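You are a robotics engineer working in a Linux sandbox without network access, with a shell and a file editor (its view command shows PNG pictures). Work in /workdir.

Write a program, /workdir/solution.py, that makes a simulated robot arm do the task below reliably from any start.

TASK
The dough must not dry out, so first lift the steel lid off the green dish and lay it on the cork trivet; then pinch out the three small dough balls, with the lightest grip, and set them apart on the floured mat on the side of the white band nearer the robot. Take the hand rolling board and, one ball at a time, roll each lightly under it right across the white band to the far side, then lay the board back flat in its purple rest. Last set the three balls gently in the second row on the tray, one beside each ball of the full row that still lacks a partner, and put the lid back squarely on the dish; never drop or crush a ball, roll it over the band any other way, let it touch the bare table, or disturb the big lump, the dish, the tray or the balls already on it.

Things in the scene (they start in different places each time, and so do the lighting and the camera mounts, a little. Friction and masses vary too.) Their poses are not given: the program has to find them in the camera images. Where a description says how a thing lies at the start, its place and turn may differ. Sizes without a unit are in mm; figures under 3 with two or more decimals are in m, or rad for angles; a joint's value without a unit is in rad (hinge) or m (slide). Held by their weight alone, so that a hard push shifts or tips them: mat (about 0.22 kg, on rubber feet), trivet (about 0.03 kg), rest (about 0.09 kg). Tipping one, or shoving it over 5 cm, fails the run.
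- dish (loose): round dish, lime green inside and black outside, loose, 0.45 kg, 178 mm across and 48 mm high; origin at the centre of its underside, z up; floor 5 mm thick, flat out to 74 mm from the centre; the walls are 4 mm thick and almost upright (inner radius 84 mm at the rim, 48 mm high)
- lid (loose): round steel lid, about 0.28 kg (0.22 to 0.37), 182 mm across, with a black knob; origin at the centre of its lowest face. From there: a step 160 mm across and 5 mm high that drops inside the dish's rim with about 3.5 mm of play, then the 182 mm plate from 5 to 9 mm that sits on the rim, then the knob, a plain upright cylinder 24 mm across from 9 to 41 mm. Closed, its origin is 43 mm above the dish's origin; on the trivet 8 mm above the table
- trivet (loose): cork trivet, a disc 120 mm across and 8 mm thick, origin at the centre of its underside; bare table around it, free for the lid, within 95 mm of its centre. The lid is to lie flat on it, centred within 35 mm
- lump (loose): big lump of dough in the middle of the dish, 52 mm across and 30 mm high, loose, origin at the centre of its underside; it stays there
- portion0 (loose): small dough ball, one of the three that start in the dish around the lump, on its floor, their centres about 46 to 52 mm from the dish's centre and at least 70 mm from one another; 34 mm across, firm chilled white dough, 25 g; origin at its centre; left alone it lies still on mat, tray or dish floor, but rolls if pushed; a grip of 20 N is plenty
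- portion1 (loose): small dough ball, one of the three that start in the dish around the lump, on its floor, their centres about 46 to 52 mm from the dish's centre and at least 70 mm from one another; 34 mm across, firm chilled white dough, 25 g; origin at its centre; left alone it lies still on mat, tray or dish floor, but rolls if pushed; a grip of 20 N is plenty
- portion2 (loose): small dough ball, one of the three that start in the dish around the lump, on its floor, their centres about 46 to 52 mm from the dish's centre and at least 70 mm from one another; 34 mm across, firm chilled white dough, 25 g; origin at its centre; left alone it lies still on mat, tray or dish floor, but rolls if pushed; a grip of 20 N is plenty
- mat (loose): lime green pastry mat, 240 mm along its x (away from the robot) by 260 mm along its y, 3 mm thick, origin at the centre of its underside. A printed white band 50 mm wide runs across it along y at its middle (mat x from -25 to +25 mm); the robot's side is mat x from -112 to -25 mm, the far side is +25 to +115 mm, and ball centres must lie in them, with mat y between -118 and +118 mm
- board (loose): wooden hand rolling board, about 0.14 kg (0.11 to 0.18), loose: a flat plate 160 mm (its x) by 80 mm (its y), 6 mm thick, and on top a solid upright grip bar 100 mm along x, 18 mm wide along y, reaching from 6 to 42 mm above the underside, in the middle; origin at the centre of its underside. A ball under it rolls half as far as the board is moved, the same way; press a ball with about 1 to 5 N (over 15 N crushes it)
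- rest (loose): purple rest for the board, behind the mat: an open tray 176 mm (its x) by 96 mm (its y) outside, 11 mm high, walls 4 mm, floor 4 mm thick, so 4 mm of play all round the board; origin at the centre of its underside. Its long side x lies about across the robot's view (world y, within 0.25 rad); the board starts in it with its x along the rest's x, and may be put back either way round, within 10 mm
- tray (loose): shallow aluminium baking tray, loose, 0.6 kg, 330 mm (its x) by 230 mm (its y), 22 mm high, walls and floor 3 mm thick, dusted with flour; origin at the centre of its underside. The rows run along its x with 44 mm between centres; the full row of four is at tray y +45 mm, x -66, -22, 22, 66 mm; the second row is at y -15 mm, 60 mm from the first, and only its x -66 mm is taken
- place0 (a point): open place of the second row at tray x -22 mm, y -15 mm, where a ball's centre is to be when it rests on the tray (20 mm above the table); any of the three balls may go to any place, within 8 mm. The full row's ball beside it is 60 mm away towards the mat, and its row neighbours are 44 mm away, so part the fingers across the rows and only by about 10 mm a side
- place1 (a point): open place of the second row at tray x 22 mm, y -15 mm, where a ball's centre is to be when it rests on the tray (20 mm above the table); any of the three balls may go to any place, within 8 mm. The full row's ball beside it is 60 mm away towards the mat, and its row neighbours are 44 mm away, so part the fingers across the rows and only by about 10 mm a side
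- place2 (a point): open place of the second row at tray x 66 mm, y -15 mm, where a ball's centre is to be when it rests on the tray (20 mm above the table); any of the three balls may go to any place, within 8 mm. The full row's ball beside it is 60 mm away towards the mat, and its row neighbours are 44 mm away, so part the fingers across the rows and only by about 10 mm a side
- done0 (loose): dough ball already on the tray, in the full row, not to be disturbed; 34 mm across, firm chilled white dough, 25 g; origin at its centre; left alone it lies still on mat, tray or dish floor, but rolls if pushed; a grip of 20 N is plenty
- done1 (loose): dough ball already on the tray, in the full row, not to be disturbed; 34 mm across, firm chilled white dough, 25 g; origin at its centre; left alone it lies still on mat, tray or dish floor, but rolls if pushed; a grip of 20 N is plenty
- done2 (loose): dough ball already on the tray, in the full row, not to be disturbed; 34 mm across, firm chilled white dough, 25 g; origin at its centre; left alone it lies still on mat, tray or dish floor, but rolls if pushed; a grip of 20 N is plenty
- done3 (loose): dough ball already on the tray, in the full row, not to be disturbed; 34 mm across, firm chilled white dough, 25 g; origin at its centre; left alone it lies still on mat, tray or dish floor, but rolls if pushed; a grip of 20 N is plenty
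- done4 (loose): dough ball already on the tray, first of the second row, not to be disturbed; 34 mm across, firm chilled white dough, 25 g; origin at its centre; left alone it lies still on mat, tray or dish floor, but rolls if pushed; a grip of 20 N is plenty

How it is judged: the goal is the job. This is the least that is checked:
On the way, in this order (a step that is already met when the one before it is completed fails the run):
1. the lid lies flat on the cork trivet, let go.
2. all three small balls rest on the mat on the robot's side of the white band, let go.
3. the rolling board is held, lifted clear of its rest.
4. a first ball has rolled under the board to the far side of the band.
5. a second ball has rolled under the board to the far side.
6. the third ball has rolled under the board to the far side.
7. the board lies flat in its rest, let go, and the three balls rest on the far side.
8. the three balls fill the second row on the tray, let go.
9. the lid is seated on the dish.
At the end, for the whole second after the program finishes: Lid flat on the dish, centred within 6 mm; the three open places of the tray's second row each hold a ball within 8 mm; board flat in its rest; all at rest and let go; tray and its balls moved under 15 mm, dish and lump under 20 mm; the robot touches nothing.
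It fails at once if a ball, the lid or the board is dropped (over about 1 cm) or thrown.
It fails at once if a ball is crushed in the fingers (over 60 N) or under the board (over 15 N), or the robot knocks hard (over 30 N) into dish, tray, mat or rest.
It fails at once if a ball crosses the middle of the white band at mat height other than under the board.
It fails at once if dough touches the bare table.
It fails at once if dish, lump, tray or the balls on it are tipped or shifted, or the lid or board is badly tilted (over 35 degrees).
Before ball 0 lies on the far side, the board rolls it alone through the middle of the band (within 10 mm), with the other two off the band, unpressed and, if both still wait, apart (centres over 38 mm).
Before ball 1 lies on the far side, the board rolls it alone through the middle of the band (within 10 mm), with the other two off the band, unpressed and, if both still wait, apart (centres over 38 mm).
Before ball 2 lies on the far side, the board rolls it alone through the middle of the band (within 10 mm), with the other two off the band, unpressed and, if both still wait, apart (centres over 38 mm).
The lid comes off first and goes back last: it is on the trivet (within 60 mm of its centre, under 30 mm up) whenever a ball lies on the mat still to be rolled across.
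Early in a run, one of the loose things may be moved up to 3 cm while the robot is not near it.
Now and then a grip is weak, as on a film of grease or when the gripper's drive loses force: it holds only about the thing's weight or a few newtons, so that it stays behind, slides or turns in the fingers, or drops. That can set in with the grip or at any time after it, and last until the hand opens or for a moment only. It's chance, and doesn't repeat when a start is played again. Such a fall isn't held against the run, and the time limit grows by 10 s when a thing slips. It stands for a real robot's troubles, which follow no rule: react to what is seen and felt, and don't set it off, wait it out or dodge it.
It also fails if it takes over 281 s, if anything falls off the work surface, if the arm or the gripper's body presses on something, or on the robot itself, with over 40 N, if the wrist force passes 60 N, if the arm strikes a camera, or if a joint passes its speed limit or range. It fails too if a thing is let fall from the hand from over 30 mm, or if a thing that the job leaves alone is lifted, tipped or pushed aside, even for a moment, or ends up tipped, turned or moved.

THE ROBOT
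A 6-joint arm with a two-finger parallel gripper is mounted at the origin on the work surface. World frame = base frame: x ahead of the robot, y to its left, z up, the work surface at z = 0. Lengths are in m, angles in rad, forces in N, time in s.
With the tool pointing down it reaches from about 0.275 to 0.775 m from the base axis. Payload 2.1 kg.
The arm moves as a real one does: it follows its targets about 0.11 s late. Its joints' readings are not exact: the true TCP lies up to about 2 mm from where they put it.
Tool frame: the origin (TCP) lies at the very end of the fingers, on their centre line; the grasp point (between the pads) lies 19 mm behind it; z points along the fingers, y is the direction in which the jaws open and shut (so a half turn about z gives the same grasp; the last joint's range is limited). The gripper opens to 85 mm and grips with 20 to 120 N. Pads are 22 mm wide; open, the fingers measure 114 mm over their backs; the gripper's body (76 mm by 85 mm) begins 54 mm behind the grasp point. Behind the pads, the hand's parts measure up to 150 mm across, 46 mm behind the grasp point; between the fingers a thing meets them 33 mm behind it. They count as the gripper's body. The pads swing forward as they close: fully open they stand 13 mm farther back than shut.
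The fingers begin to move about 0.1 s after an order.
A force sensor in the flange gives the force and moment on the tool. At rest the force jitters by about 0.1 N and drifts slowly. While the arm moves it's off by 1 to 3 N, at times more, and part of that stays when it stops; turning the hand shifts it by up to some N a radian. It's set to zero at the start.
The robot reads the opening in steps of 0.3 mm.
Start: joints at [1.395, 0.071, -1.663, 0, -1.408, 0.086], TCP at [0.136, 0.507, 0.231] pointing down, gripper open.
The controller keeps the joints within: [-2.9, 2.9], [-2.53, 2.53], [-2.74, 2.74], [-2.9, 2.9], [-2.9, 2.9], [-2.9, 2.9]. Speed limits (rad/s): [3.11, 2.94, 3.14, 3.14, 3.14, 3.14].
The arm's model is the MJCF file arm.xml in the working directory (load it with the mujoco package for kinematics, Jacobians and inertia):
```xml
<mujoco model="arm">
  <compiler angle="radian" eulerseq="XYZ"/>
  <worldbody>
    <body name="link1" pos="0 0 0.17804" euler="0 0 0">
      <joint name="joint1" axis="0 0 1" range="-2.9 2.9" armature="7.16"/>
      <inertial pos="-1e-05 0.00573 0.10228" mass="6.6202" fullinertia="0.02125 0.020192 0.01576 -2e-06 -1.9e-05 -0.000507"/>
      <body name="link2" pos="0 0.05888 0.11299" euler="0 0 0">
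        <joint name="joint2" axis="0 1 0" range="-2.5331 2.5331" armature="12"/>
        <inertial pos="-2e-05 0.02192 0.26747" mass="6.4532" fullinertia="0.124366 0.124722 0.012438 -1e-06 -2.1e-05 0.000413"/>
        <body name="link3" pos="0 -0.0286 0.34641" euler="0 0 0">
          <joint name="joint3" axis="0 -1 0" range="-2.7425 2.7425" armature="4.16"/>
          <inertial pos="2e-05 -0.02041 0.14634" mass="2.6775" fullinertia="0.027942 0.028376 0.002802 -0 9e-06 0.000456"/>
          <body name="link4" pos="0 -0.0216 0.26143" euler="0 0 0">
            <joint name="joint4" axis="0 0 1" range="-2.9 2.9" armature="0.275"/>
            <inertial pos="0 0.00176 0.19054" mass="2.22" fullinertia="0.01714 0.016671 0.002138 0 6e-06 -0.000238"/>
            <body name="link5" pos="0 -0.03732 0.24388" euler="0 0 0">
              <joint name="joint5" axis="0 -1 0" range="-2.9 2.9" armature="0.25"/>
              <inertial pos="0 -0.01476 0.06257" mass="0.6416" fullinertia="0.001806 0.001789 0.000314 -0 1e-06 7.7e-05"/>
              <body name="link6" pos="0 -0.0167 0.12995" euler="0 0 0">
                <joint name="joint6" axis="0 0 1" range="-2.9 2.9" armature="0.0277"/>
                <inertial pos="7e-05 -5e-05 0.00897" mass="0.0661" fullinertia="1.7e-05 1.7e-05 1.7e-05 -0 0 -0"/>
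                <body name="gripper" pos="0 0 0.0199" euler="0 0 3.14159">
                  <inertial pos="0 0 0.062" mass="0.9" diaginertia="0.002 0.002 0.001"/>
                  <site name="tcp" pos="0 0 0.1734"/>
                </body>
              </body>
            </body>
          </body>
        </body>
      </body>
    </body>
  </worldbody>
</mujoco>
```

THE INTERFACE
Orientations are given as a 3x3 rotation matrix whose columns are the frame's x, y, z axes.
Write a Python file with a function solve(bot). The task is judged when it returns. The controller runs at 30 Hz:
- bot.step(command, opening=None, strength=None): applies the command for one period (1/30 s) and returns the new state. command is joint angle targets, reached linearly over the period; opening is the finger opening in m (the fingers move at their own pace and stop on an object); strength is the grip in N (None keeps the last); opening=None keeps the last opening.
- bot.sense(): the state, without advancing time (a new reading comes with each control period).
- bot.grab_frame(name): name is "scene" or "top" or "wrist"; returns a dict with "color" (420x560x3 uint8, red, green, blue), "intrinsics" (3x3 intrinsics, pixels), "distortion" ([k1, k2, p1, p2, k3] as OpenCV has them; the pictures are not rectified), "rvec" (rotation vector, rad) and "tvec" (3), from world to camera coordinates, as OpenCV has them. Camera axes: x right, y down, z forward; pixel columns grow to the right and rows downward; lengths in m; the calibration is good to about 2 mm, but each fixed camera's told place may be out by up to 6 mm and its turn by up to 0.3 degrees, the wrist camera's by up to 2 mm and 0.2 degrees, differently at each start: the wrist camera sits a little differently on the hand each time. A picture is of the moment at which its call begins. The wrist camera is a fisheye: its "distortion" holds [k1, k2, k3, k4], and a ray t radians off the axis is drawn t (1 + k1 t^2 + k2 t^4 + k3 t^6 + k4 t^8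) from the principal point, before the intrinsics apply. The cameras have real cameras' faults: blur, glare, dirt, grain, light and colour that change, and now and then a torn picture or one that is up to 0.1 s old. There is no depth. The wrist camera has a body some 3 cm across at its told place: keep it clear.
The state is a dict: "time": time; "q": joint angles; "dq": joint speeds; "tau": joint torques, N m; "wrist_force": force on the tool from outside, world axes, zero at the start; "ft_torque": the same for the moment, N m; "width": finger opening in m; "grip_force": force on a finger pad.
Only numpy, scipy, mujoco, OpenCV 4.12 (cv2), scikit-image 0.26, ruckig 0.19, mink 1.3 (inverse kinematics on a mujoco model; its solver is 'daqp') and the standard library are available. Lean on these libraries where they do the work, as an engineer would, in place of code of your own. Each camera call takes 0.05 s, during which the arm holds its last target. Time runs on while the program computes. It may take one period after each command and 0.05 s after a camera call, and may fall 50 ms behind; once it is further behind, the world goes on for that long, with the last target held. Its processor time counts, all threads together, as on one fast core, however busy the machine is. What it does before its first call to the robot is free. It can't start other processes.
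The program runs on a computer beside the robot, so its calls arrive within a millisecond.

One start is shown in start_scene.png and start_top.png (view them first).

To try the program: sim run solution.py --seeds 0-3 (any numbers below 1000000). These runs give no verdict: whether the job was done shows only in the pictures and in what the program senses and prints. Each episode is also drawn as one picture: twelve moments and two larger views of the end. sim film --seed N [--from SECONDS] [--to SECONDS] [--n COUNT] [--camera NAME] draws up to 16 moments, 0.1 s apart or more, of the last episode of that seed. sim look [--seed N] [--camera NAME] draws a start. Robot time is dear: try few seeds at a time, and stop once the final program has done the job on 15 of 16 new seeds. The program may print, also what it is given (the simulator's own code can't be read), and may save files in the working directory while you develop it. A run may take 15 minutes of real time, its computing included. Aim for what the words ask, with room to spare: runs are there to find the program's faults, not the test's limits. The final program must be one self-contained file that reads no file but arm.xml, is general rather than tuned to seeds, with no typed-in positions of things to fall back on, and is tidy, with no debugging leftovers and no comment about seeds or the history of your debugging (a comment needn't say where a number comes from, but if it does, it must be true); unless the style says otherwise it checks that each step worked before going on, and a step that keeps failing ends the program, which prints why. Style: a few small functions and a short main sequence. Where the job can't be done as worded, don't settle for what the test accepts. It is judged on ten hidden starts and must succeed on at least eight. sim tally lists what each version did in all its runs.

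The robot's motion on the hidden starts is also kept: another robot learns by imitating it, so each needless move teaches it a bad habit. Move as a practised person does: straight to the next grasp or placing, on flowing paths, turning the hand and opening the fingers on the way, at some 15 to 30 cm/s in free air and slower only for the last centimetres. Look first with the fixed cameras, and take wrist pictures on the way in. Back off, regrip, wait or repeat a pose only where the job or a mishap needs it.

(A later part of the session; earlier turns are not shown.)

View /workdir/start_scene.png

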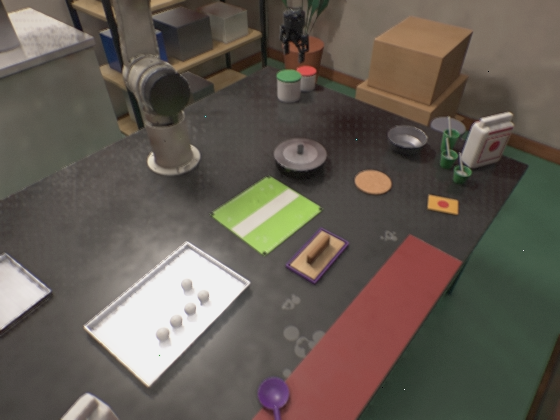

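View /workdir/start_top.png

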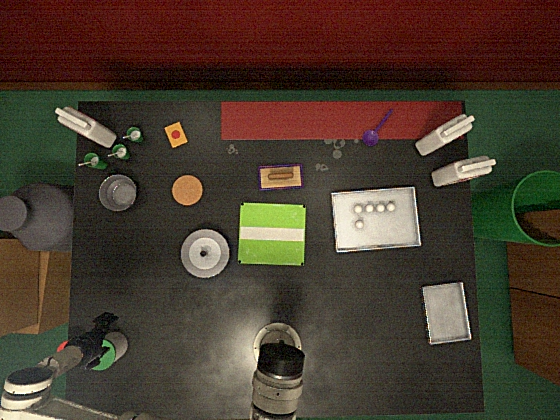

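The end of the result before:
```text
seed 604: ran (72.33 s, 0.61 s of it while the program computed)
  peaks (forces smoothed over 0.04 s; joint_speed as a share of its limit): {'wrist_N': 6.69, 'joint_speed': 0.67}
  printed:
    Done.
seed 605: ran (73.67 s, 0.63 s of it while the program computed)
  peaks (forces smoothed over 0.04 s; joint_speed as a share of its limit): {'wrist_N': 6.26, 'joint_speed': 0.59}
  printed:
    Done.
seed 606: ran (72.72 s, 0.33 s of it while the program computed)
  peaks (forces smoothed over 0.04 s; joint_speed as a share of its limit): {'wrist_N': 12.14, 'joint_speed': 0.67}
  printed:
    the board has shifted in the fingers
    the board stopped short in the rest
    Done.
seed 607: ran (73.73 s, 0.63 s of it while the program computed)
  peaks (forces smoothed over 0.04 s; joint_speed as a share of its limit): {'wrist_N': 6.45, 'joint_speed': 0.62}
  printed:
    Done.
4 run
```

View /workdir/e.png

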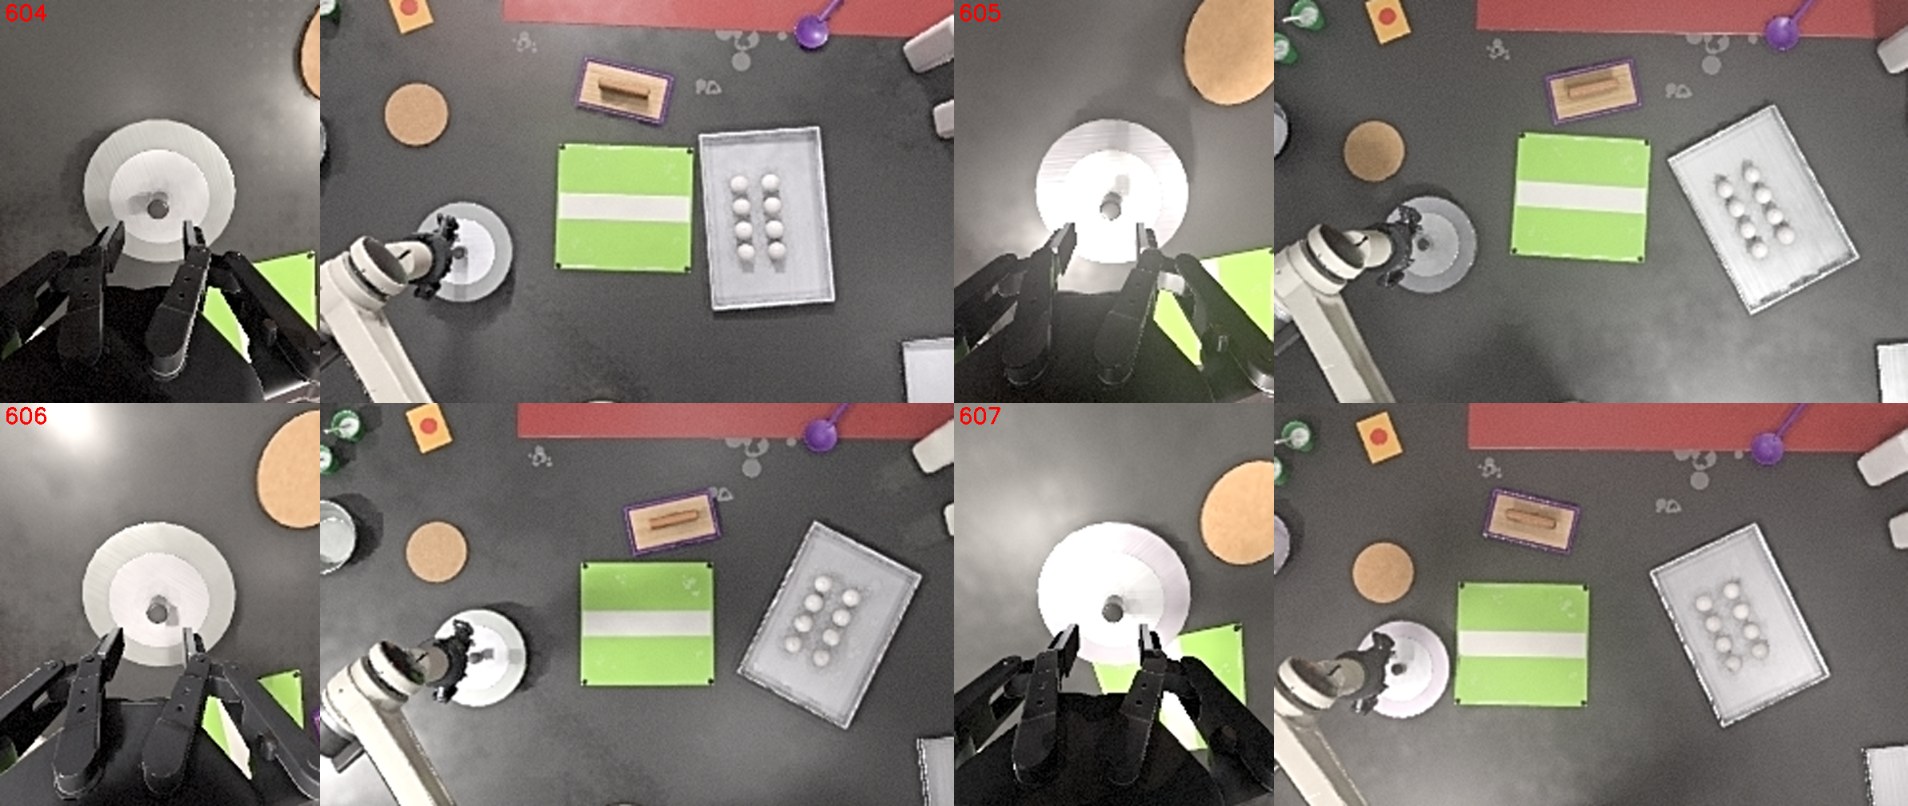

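```bash
cd /workdir && sim film --seed 606 --from 44 --to 47 --n 4 --camera wrist; cp $(ls -t pics/part_* | head -1) f.png; sim run solution.py --seeds 608-611 | grep -v drawn; python3 dev/ends.py 608 609 610 611
```

View /workdir/f.png

View /workdir/e.png

```text
picture: /workdir/pics/part_14_606.png
seed 608: ran (71.81 s, 0.61 s of it while the program computed)
  peaks (forces smoothed over 0.04 s; joint_speed as a share of its limit): {'wrist_N': 6.44, 'joint_speed': 0.71}
  printed:
    Done.
seed 609: ran (72.08 s, 0.36 s of it while the program computed)
  peaks (forces smoothed over 0.04 s; joint_speed as a share of its limit): {'wrist_N': 6.32, 'joint_speed': 0.58}
  printed:
    Done.
seed 610: ran (77.03 s, 0.38 s of it while the program computed)
  peaks (forces smoothed over 0.04 s; joint_speed as a share of its limit): {'wrist_N': 6.05, 'joint_speed': 0.6}
  printed:
    Done.
seed 611: ran (72.21 s, 0.34 s of it while the program computed)
  peaks (forces smoothed over 0.04 s; joint_speed as a share of its limit): {'wrist_N': 6.19, 'joint_speed': 0.6}
  printed:
    Done.
4 run
```

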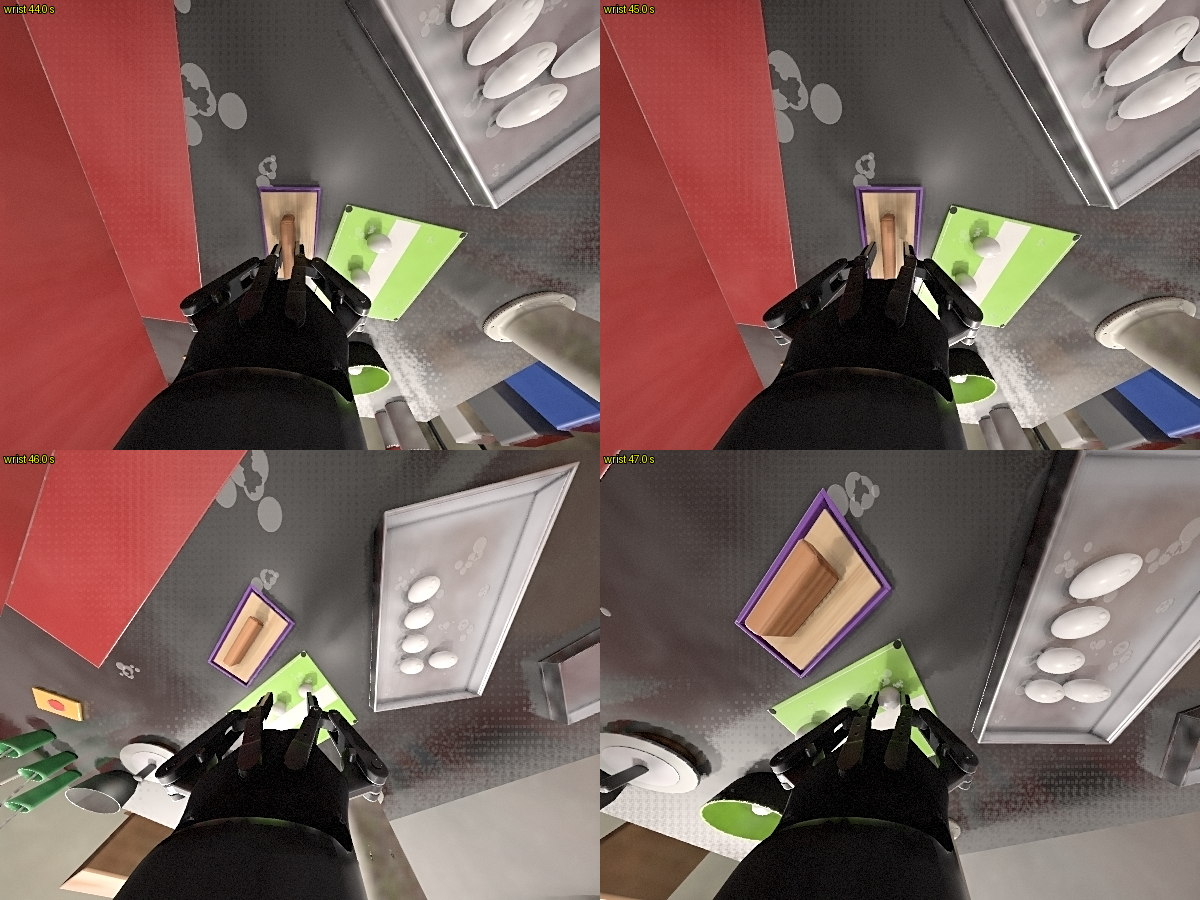

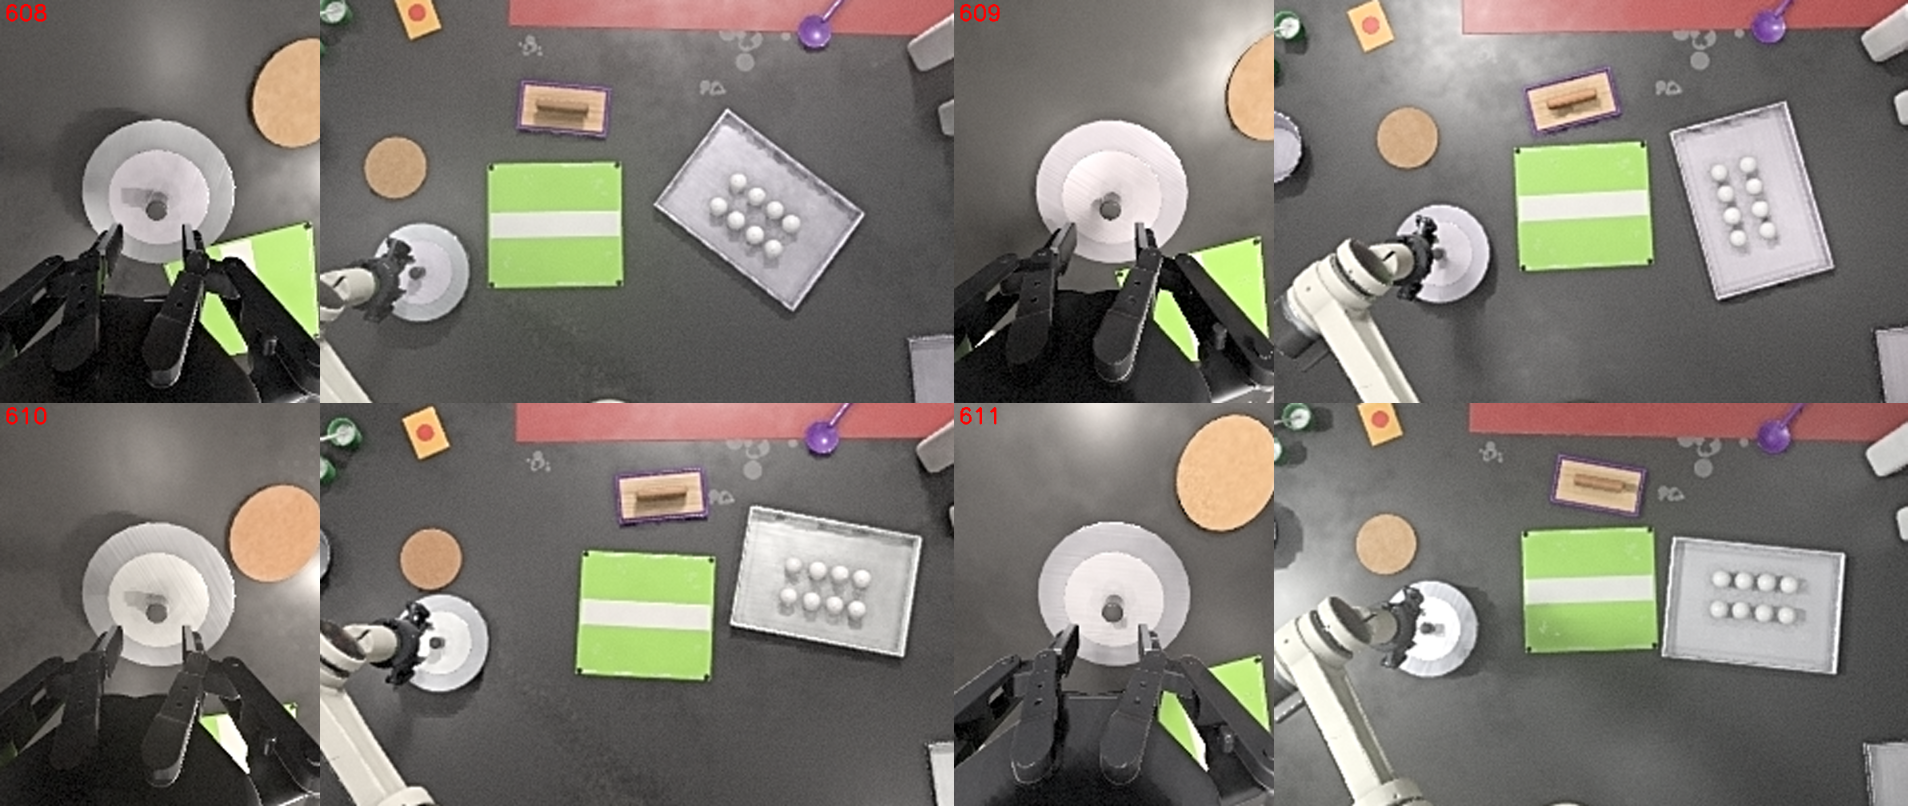

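```bash
cd /workdir && sim run solution.py --seeds 612-615 | grep -v drawn; python3 dev/ends.py 612 613 614 615; md5sum solution.py; sim tally | tail -40
```

View /workdir/e.png

```text
seed 612: ran (78.3 s, 0.25 s of it while the program computed)
  peaks (forces smoothed over 0.04 s; joint_speed as a share of its limit): {'wrist_N': 7.54, 'joint_speed': 0.73}
  printed:
    Done.
seed 613: ran (70.18 s, 0.27 s of it while the program computed)
  peaks (forces smoothed over 0.04 s; joint_speed as a share of its limit): {'wrist_N': 6.01, 'joint_speed': 0.77}
  printed:
    Done.
seed 614: ran (75.7 s, 0.55 s of it while the program computed)
  peaks (forces smoothed over 0.04 s; joint_speed as a share of its limit): {'wrist_N': 5.76, 'joint_speed': 0.59}
  printed:
    roll_balls: the board slipped out of the fingers
    Done.
seed 615: ran (81.62 s, 0.37 s of it while the program computed)
  peaks (forces smoothed over 0.04 s; joint_speed as a share of its limit): {'wrist_N': 6.34, 'joint_speed': 0.72}
  printed:
    the board has shifted in the fingers
    roll_balls: a ball has yet to cross the band
    Done.
4 run
1470269dc01bce6a8bd4b95747e8c753  solution.py
versions 1-12: 46 runs
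version 13, dev/rec.py: 1 runs, on seeds 103; peak wrist force 18 N, highest fall 0 mm, largest shift of a thing to be left alone 0 mm
version 14, solution.py: 4 runs, on seeds 200-203; peak wrist force 13 N, highest fall 4 mm, largest shift of a thing to be left alone 38 mm
version 15, dev/rec.py: 1 runs, on seeds 202; peak wrist force 7 N, highest fall 0 mm, largest shift of a thing to be left alone 0 mm
version 16, solution.py: 8 runs, on seeds 300-307; peak wrist force 59 N, highest fall 0 mm, largest shift of a thing to be left alone 0 mm
version 17, dev/rec.py: 2 runs, on seeds 304,306; peak wrist force 57 N, highest fall 0 mm, largest shift of a thing to be left alone 0 mm
version 18, solution.py: 5 runs, on seeds 304,400-403; peak wrist force 16 N, highest fall 0 mm, largest shift of a thing to be left alone 0 mm
version 19, dev/rec.py: 1 runs, on seeds 400; peak wrist force 10 N, highest fall 0 mm, largest shift of a thing to be left alone 0 mm
version 20, dev/rec.py: 2 runs, on seeds 400,402; peak wrist force 7 N, highest fall 0 mm, largest shift of a thing to be left alone 0 mm
version 21, dev/rec.py: 1 runs, on seeds 401; peak wrist force 13 N, highest fall 0 mm, largest shift of a thing to be left alone 0 mm
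version 22, solution.py: 12 runs, on seeds 500-511; peak wrist force 17 N, highest fall 4 mm, largest shift of a thing to be left alone 66 mm
version 23, dev/rec.py: 2 runs, on seeds 510-511; peak wrist force 6 N, highest fall 0 mm, largest shift of a thing to be left alone 0 mm
version 24, solution.py as it stands: 18 runs, on seeds 510-511,600-615; peak wrist force 12 N, highest fall 0 mm, largest shift of a thing to be left alone 0 mm
```

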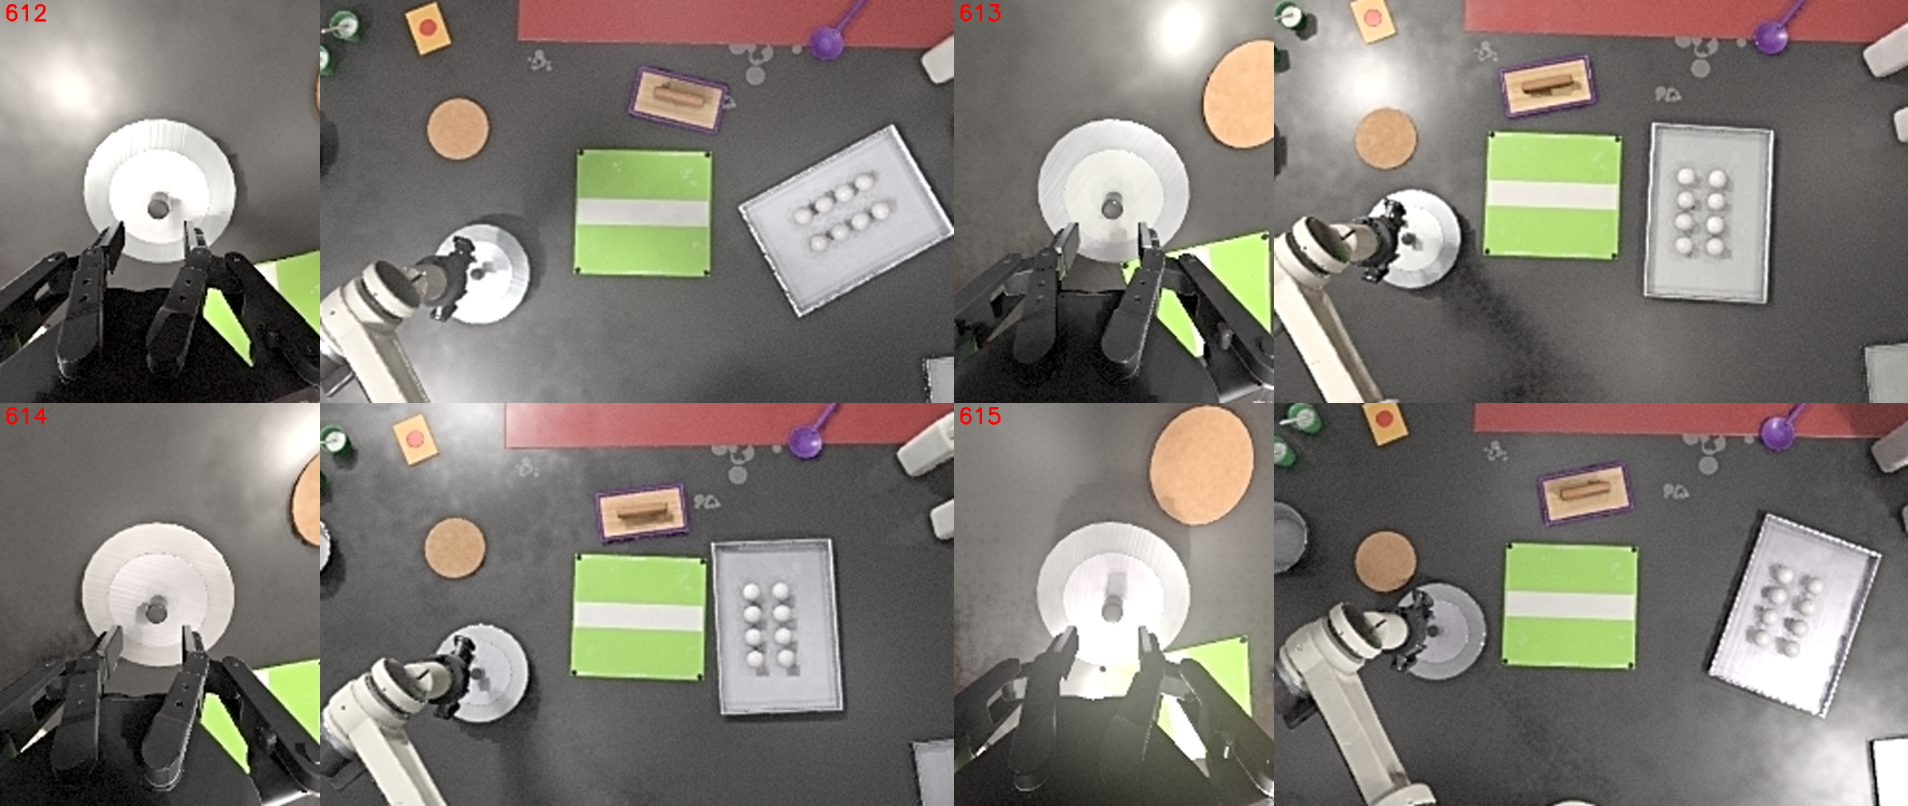

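```bash
cd /workdir && python3 - <<'EOF'
import cv2,numpy as np
ims=[]
for s in (200,201,202,203):
    a=cv2.imread(f'pics/film_51_{s}.png'); x=cv2.resize(a[845:985,930:1070],None,fx=3.4,fy=3.4,interpolation=cv2.INTER_CUBIC); cv2.putText(x,str(s),(5,25),0,.9,(0,0,255),2); ims.append(x)
cv2.imwrite('e.png',np.hstack(ims))
EOF
sim tally --help 2>&1 | head; sim film --seed 203 --from 53 --to 71 --n 16 --camera wrist; cp $(ls -t pics/part_* | head -1) f.png
```

View /workdir/e.png

View /workdir/f.png

```text
usage: sim tally [-h] [program]

positional arguments:
  program

options:
  -h, --help  show this help message and exit
picture: /workdir/pics/part_15_203.png
```

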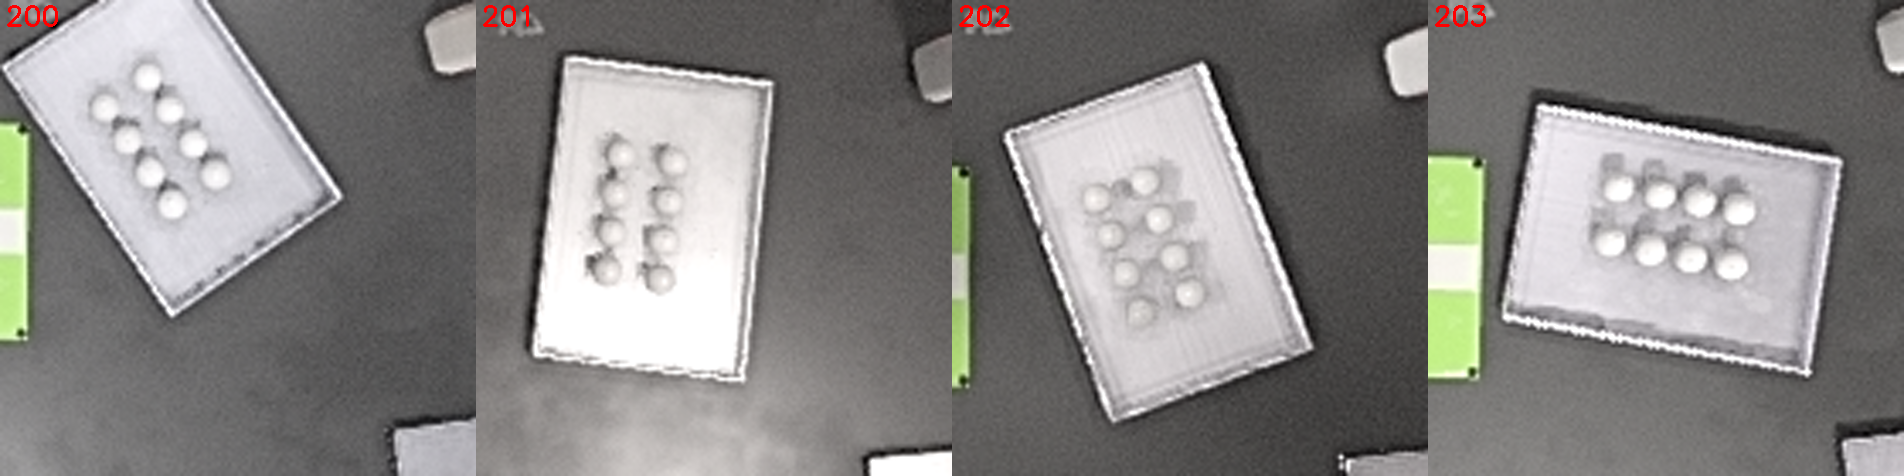

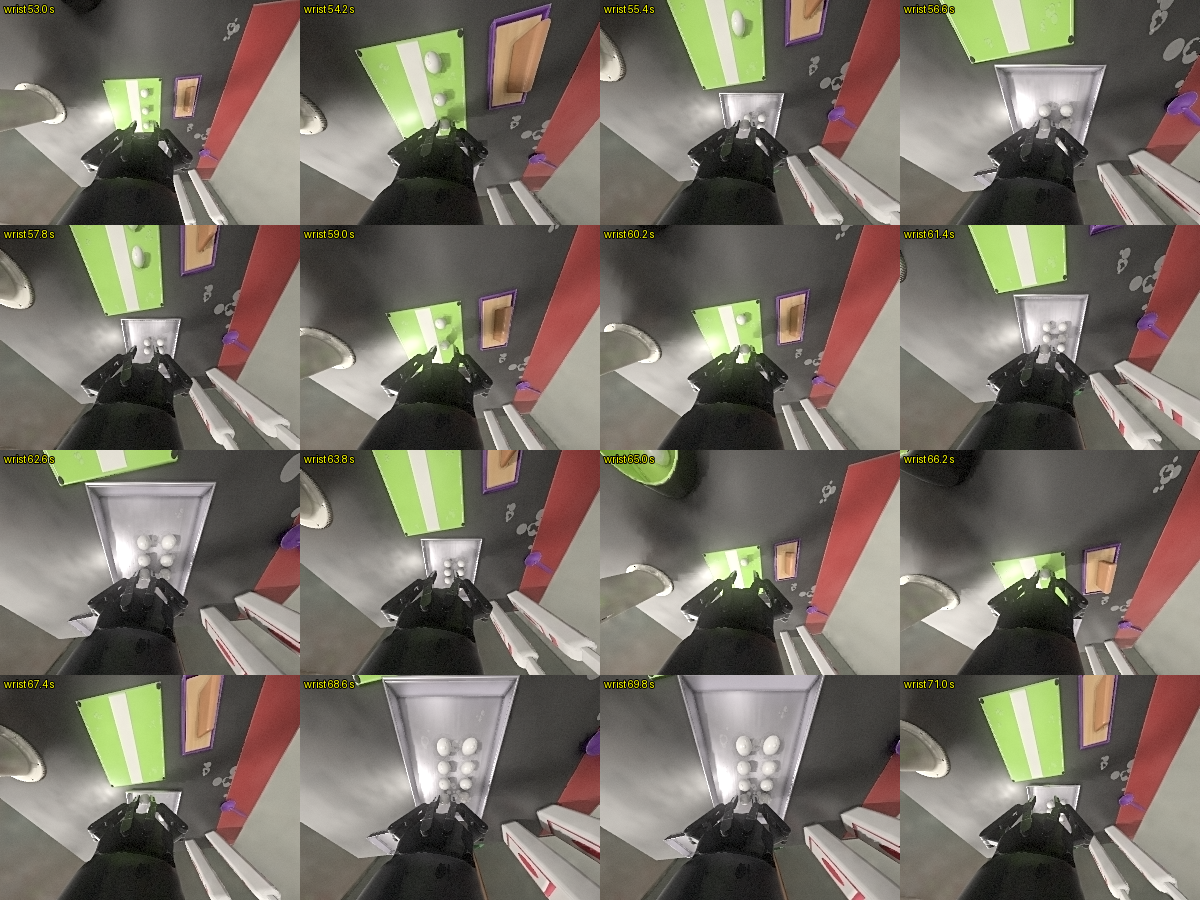

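```bash
cd /workdir && for s in 200 201 203; do sim film --seed $s --from 0 --to 70 --n 4 --camera top; cp $(ls -t pics/part_* | head -1) t$s.png; done; python3 - <<'EOF'
import cv2,numpy as np
rows=[]
for s in (200,201,203):
    a=cv2.imread(f't{s}.png'); h,w=a.shape[0]//2,a.shape[1]//2; A,B=a[:h,:w],a[h:,w:]
    rows.append(np.hstack([A,B,np.clip(cv2.absdiff(A,B).astype(int)*3,0,255).astype(np.uint8)]))
cv2.imwrite('e.png',np.vstack(rows))
rows=[]
for s in (200,201,202,203):
    a=cv2.imread(f'pics/film_51_{s}.png'); A,B=a[:225,:300],a[450:675,900:1200]
    rows.append(cv2.resize(np.hstack([A,B,np.clip(cv2.absdiff(A,B).astype(int)*3,0,255).astype(np.uint8)]),None,fx=1.7,fy=1.7))
cv2.imwrite('f.png',np.vstack(rows))
EOF
```

View /workdir/e.png

View /workdir/f.png

```text
picture: /workdir/pics/part_16_200.png
picture: /workdir/pics/part_17_201.png
picture: /workdir/pics/part_18_203.png
```

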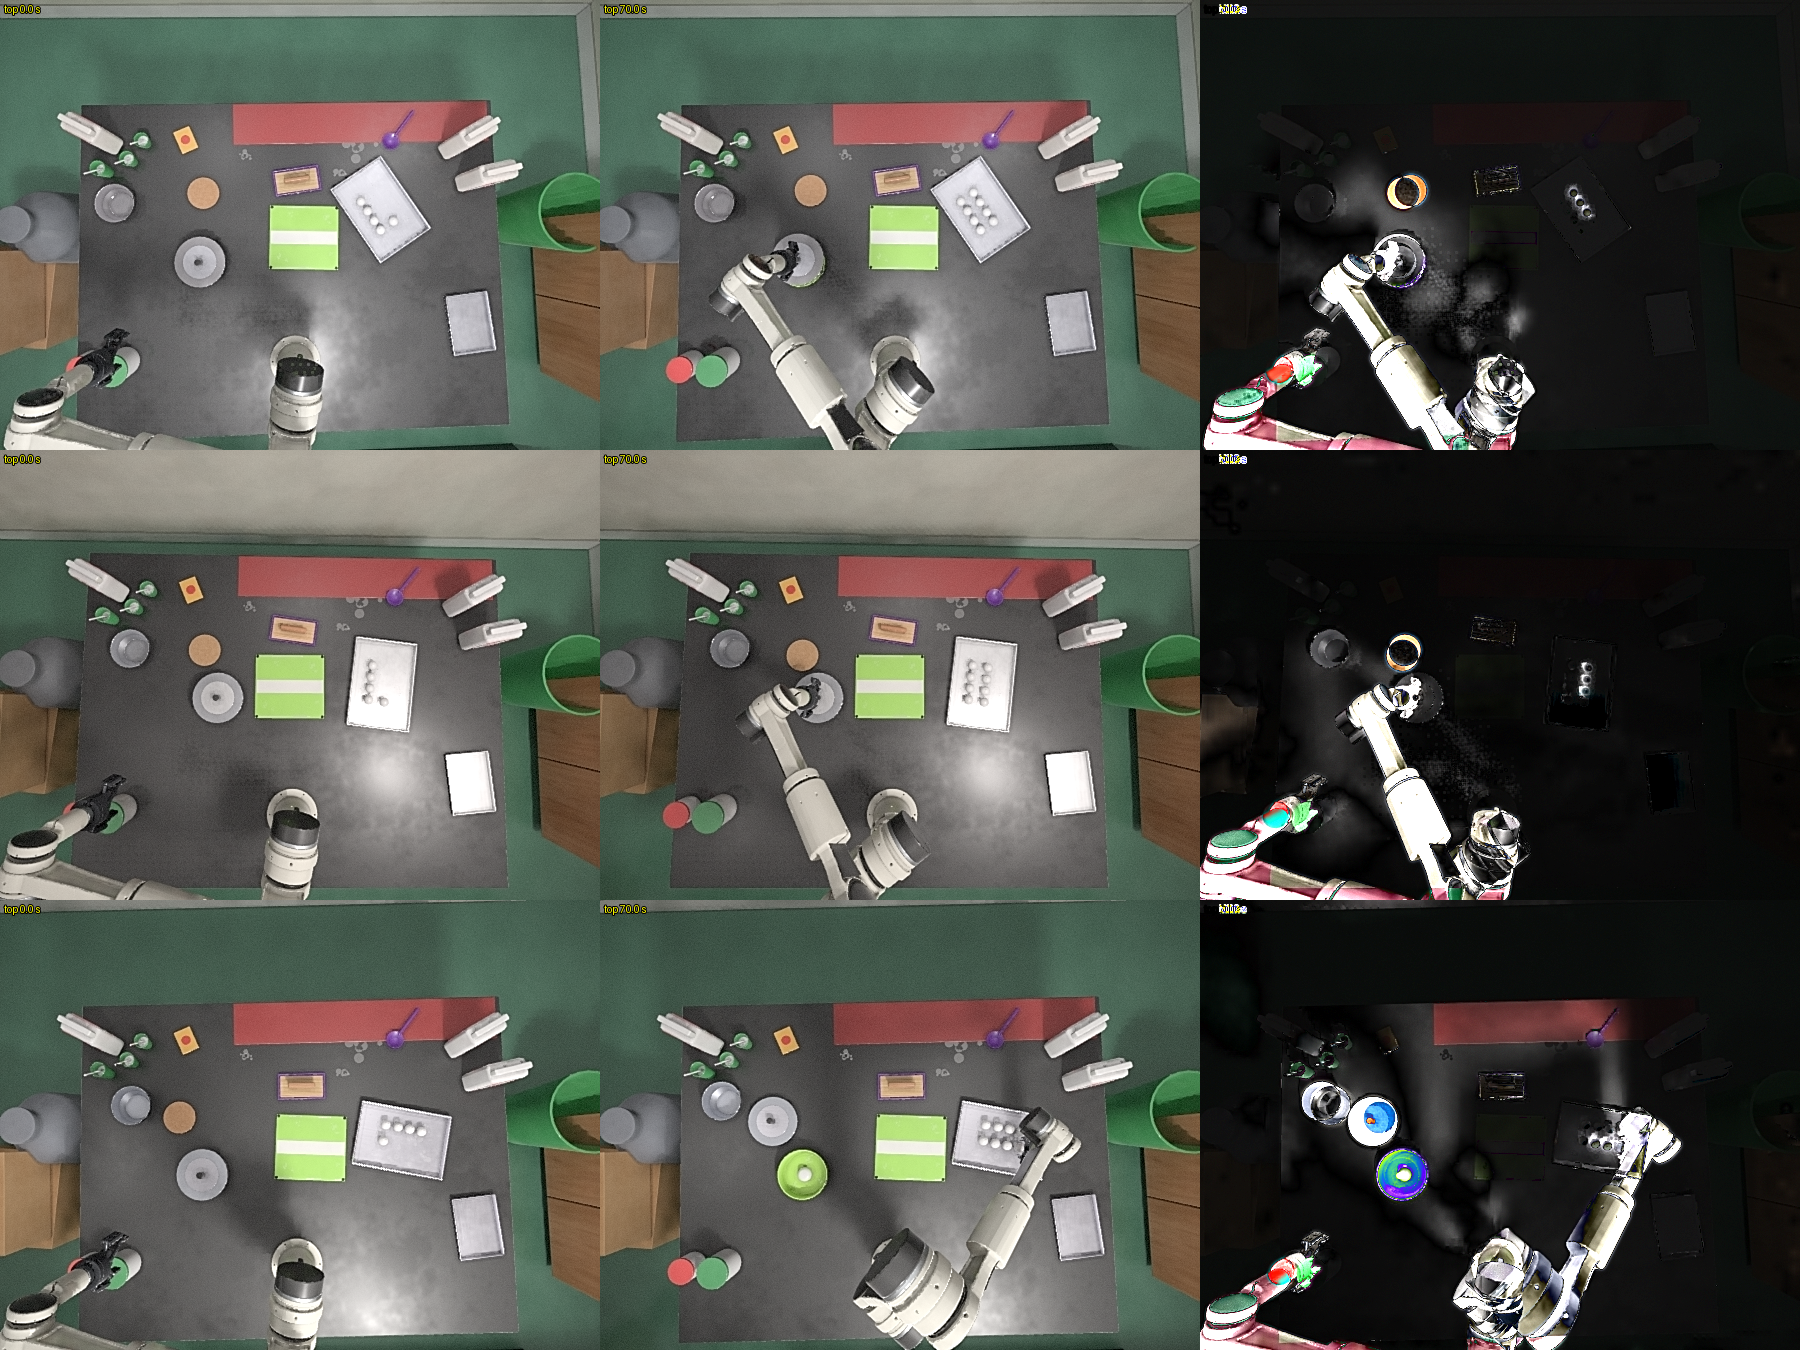

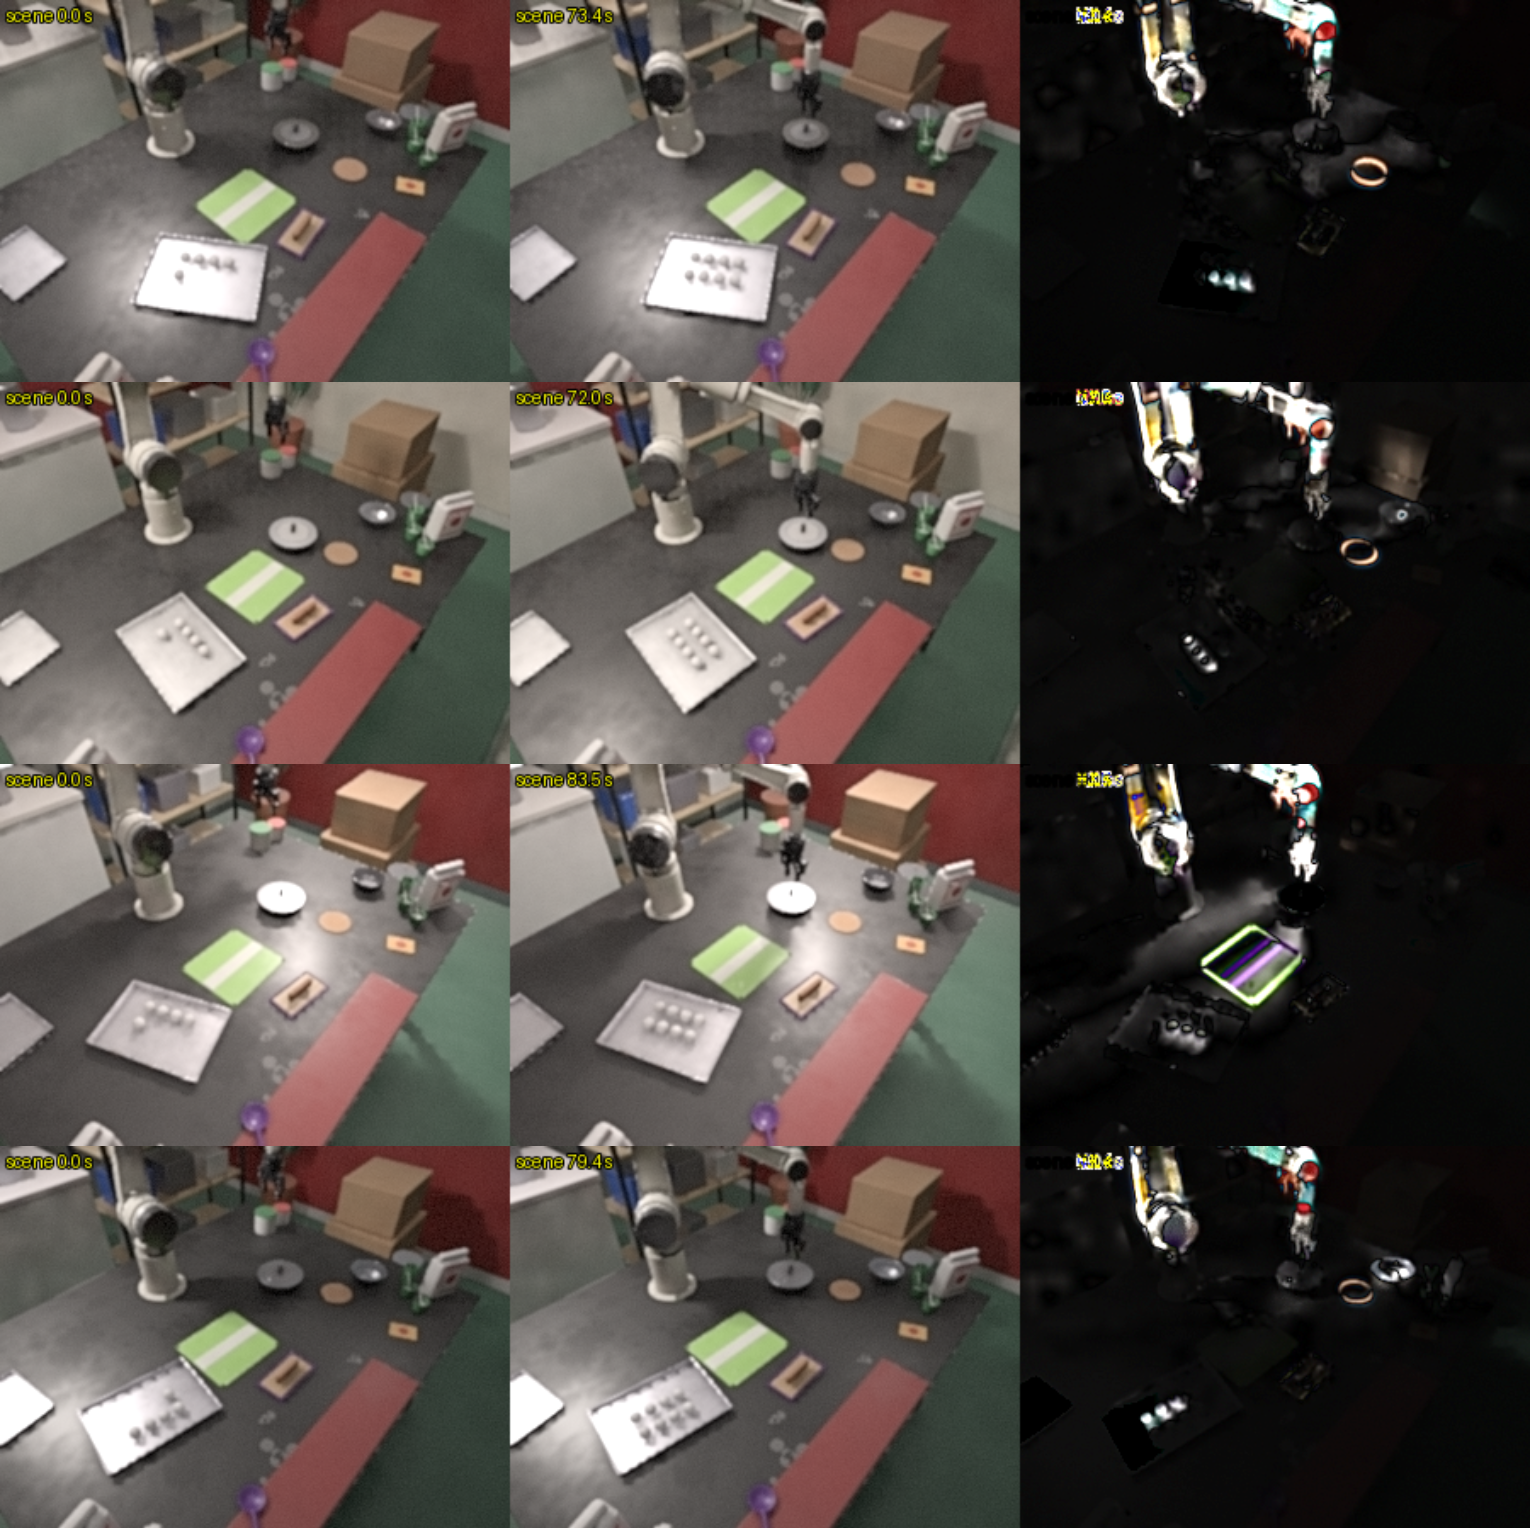

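```bash
cd /workdir && python3 - <<'EOF'
import sys; sys.path.insert(0,'dev')
from ed import Ed
e=Ed()
e.rep('''        self.sightings = []
''','''        self.first, self.sightings = pose, []
''')
e.between('def uncover(','    if not arm.held:\n        lift_lid(arm, table, [trivet])','''def uncover(arm, table):
    """The table is only sure to be free where the trivet lay at first; if it has moved, keep the lid that way."""
    lid, dish, trivet = table.lid, table.dish, table.trivet

    def aim():
        back = table.lid_home.xy + trivet.first.xy - lid.first.xy - trivet.pose.xy
        return trivet.pose.xy + np.clip(abs(back) - 0.006, 0, 0.02) * turn(np.angle(back)), arm.goal.yaw

''')
e.save()
EOF
awk 'length>120{print FILENAME": "FNR}' solution.py; sed -n '/^def uncover/,/^def ball_to_mat/p' solution.py
python3 - <<'EOF'
import glob,re,numpy as np
out=[]
for f in sorted(glob.glob('/workdir/data/r*.txt')):
    L=[l.split() for l in open(f)]
    S=[complex(x[2]) for x in L if x[1:2]==['search'] and float(x[0])<1]
    lid=[complex(float(x[3]),float(x[4])) for x in L if x[1:3]==['spot','lid'] and float(x[0])<3.4]
    tr=[complex(float(x[3]),float(x[4])) for x in L if x[1:3]==['spot','trivet'] and float(x[0])<5 and float(x[12])>.7]
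    if len(S)==5 and lid and tr: out.append(round(abs(lid[-1]+S[4]-S[2]-tr[-1])))
print('trivet displacement from its estimated first place, mm:',sorted(out))
EOF
sim run solution.py --seeds 203 | grep -v drawn; sim tally | tail -1; sim film --seed 203 --from 0 --to 12 --n 4 --camera top;  cp $(ls -t pics/part_* | head -1) f.png
```

View /workdir/f.png

```text
def uncover(arm, table):
    """The table is only sure to be free where the trivet lay at first; if it has moved, keep the lid that way."""
    lid, dish, trivet = table.lid, table.dish, table.trivet

    def aim():
        back = table.lid_home.xy + trivet.first.xy - lid.first.xy - trivet.pose.xy
        return trivet.pose.xy + np.clip(abs(back) - 0.006, 0, 0.02) * turn(np.angle(back)), arm.goal.yaw

    if not arm.held:
        lift_lid(arm, table, [trivet])
    if not table.lid_home:
        table.lid_home = lid.pose._replace(yaw=arm.goal.yaw)
        dish.put(lid.pose._replace(z=0))
    carry(arm, aim, 0.056, also=[trivet, dish])
    touch_down(arm, LID_ON_TRIVET, firm=10, beyond=0.012)
    confirm(arm, release(arm, LID_ON_TRIVET, 0.055, 0.095), lid)
    require(abs(lid.pose.xy - trivet.pose.xy) < 0.03, "the lid lies off the trivet")


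def ball_to_mat(arm, table, ball, lane):
trivet displacement from its estimated first place, mm: [2, 2, 3, 3, 4, 4, 4, 4, 6, 6, 6, 9, 17, 18, 18, 21, 22, 25, 25, 26, 27, 27, 27, 28, 30]
seed 203: ran (92.68 s, 0.32 s of it while the program computed)
  peaks (forces smoothed over 0.04 s; joint_speed as a share of its limit): {'wrist_N': 6.27, 'joint_speed': 0.57}
  printed:
    roll_balls: a ball has yet to cross the band
    the board has shifted in the fingers
    roll_balls: a ball has yet to cross the band
    Done.
1 run
version 25, solution.py as it stands: 1 runs, on seeds 203; peak wrist force 6 N, highest fall 0 mm, largest shift of a thing to be left alone 0 mm
picture: /workdir/pics/part_19_203.png
```

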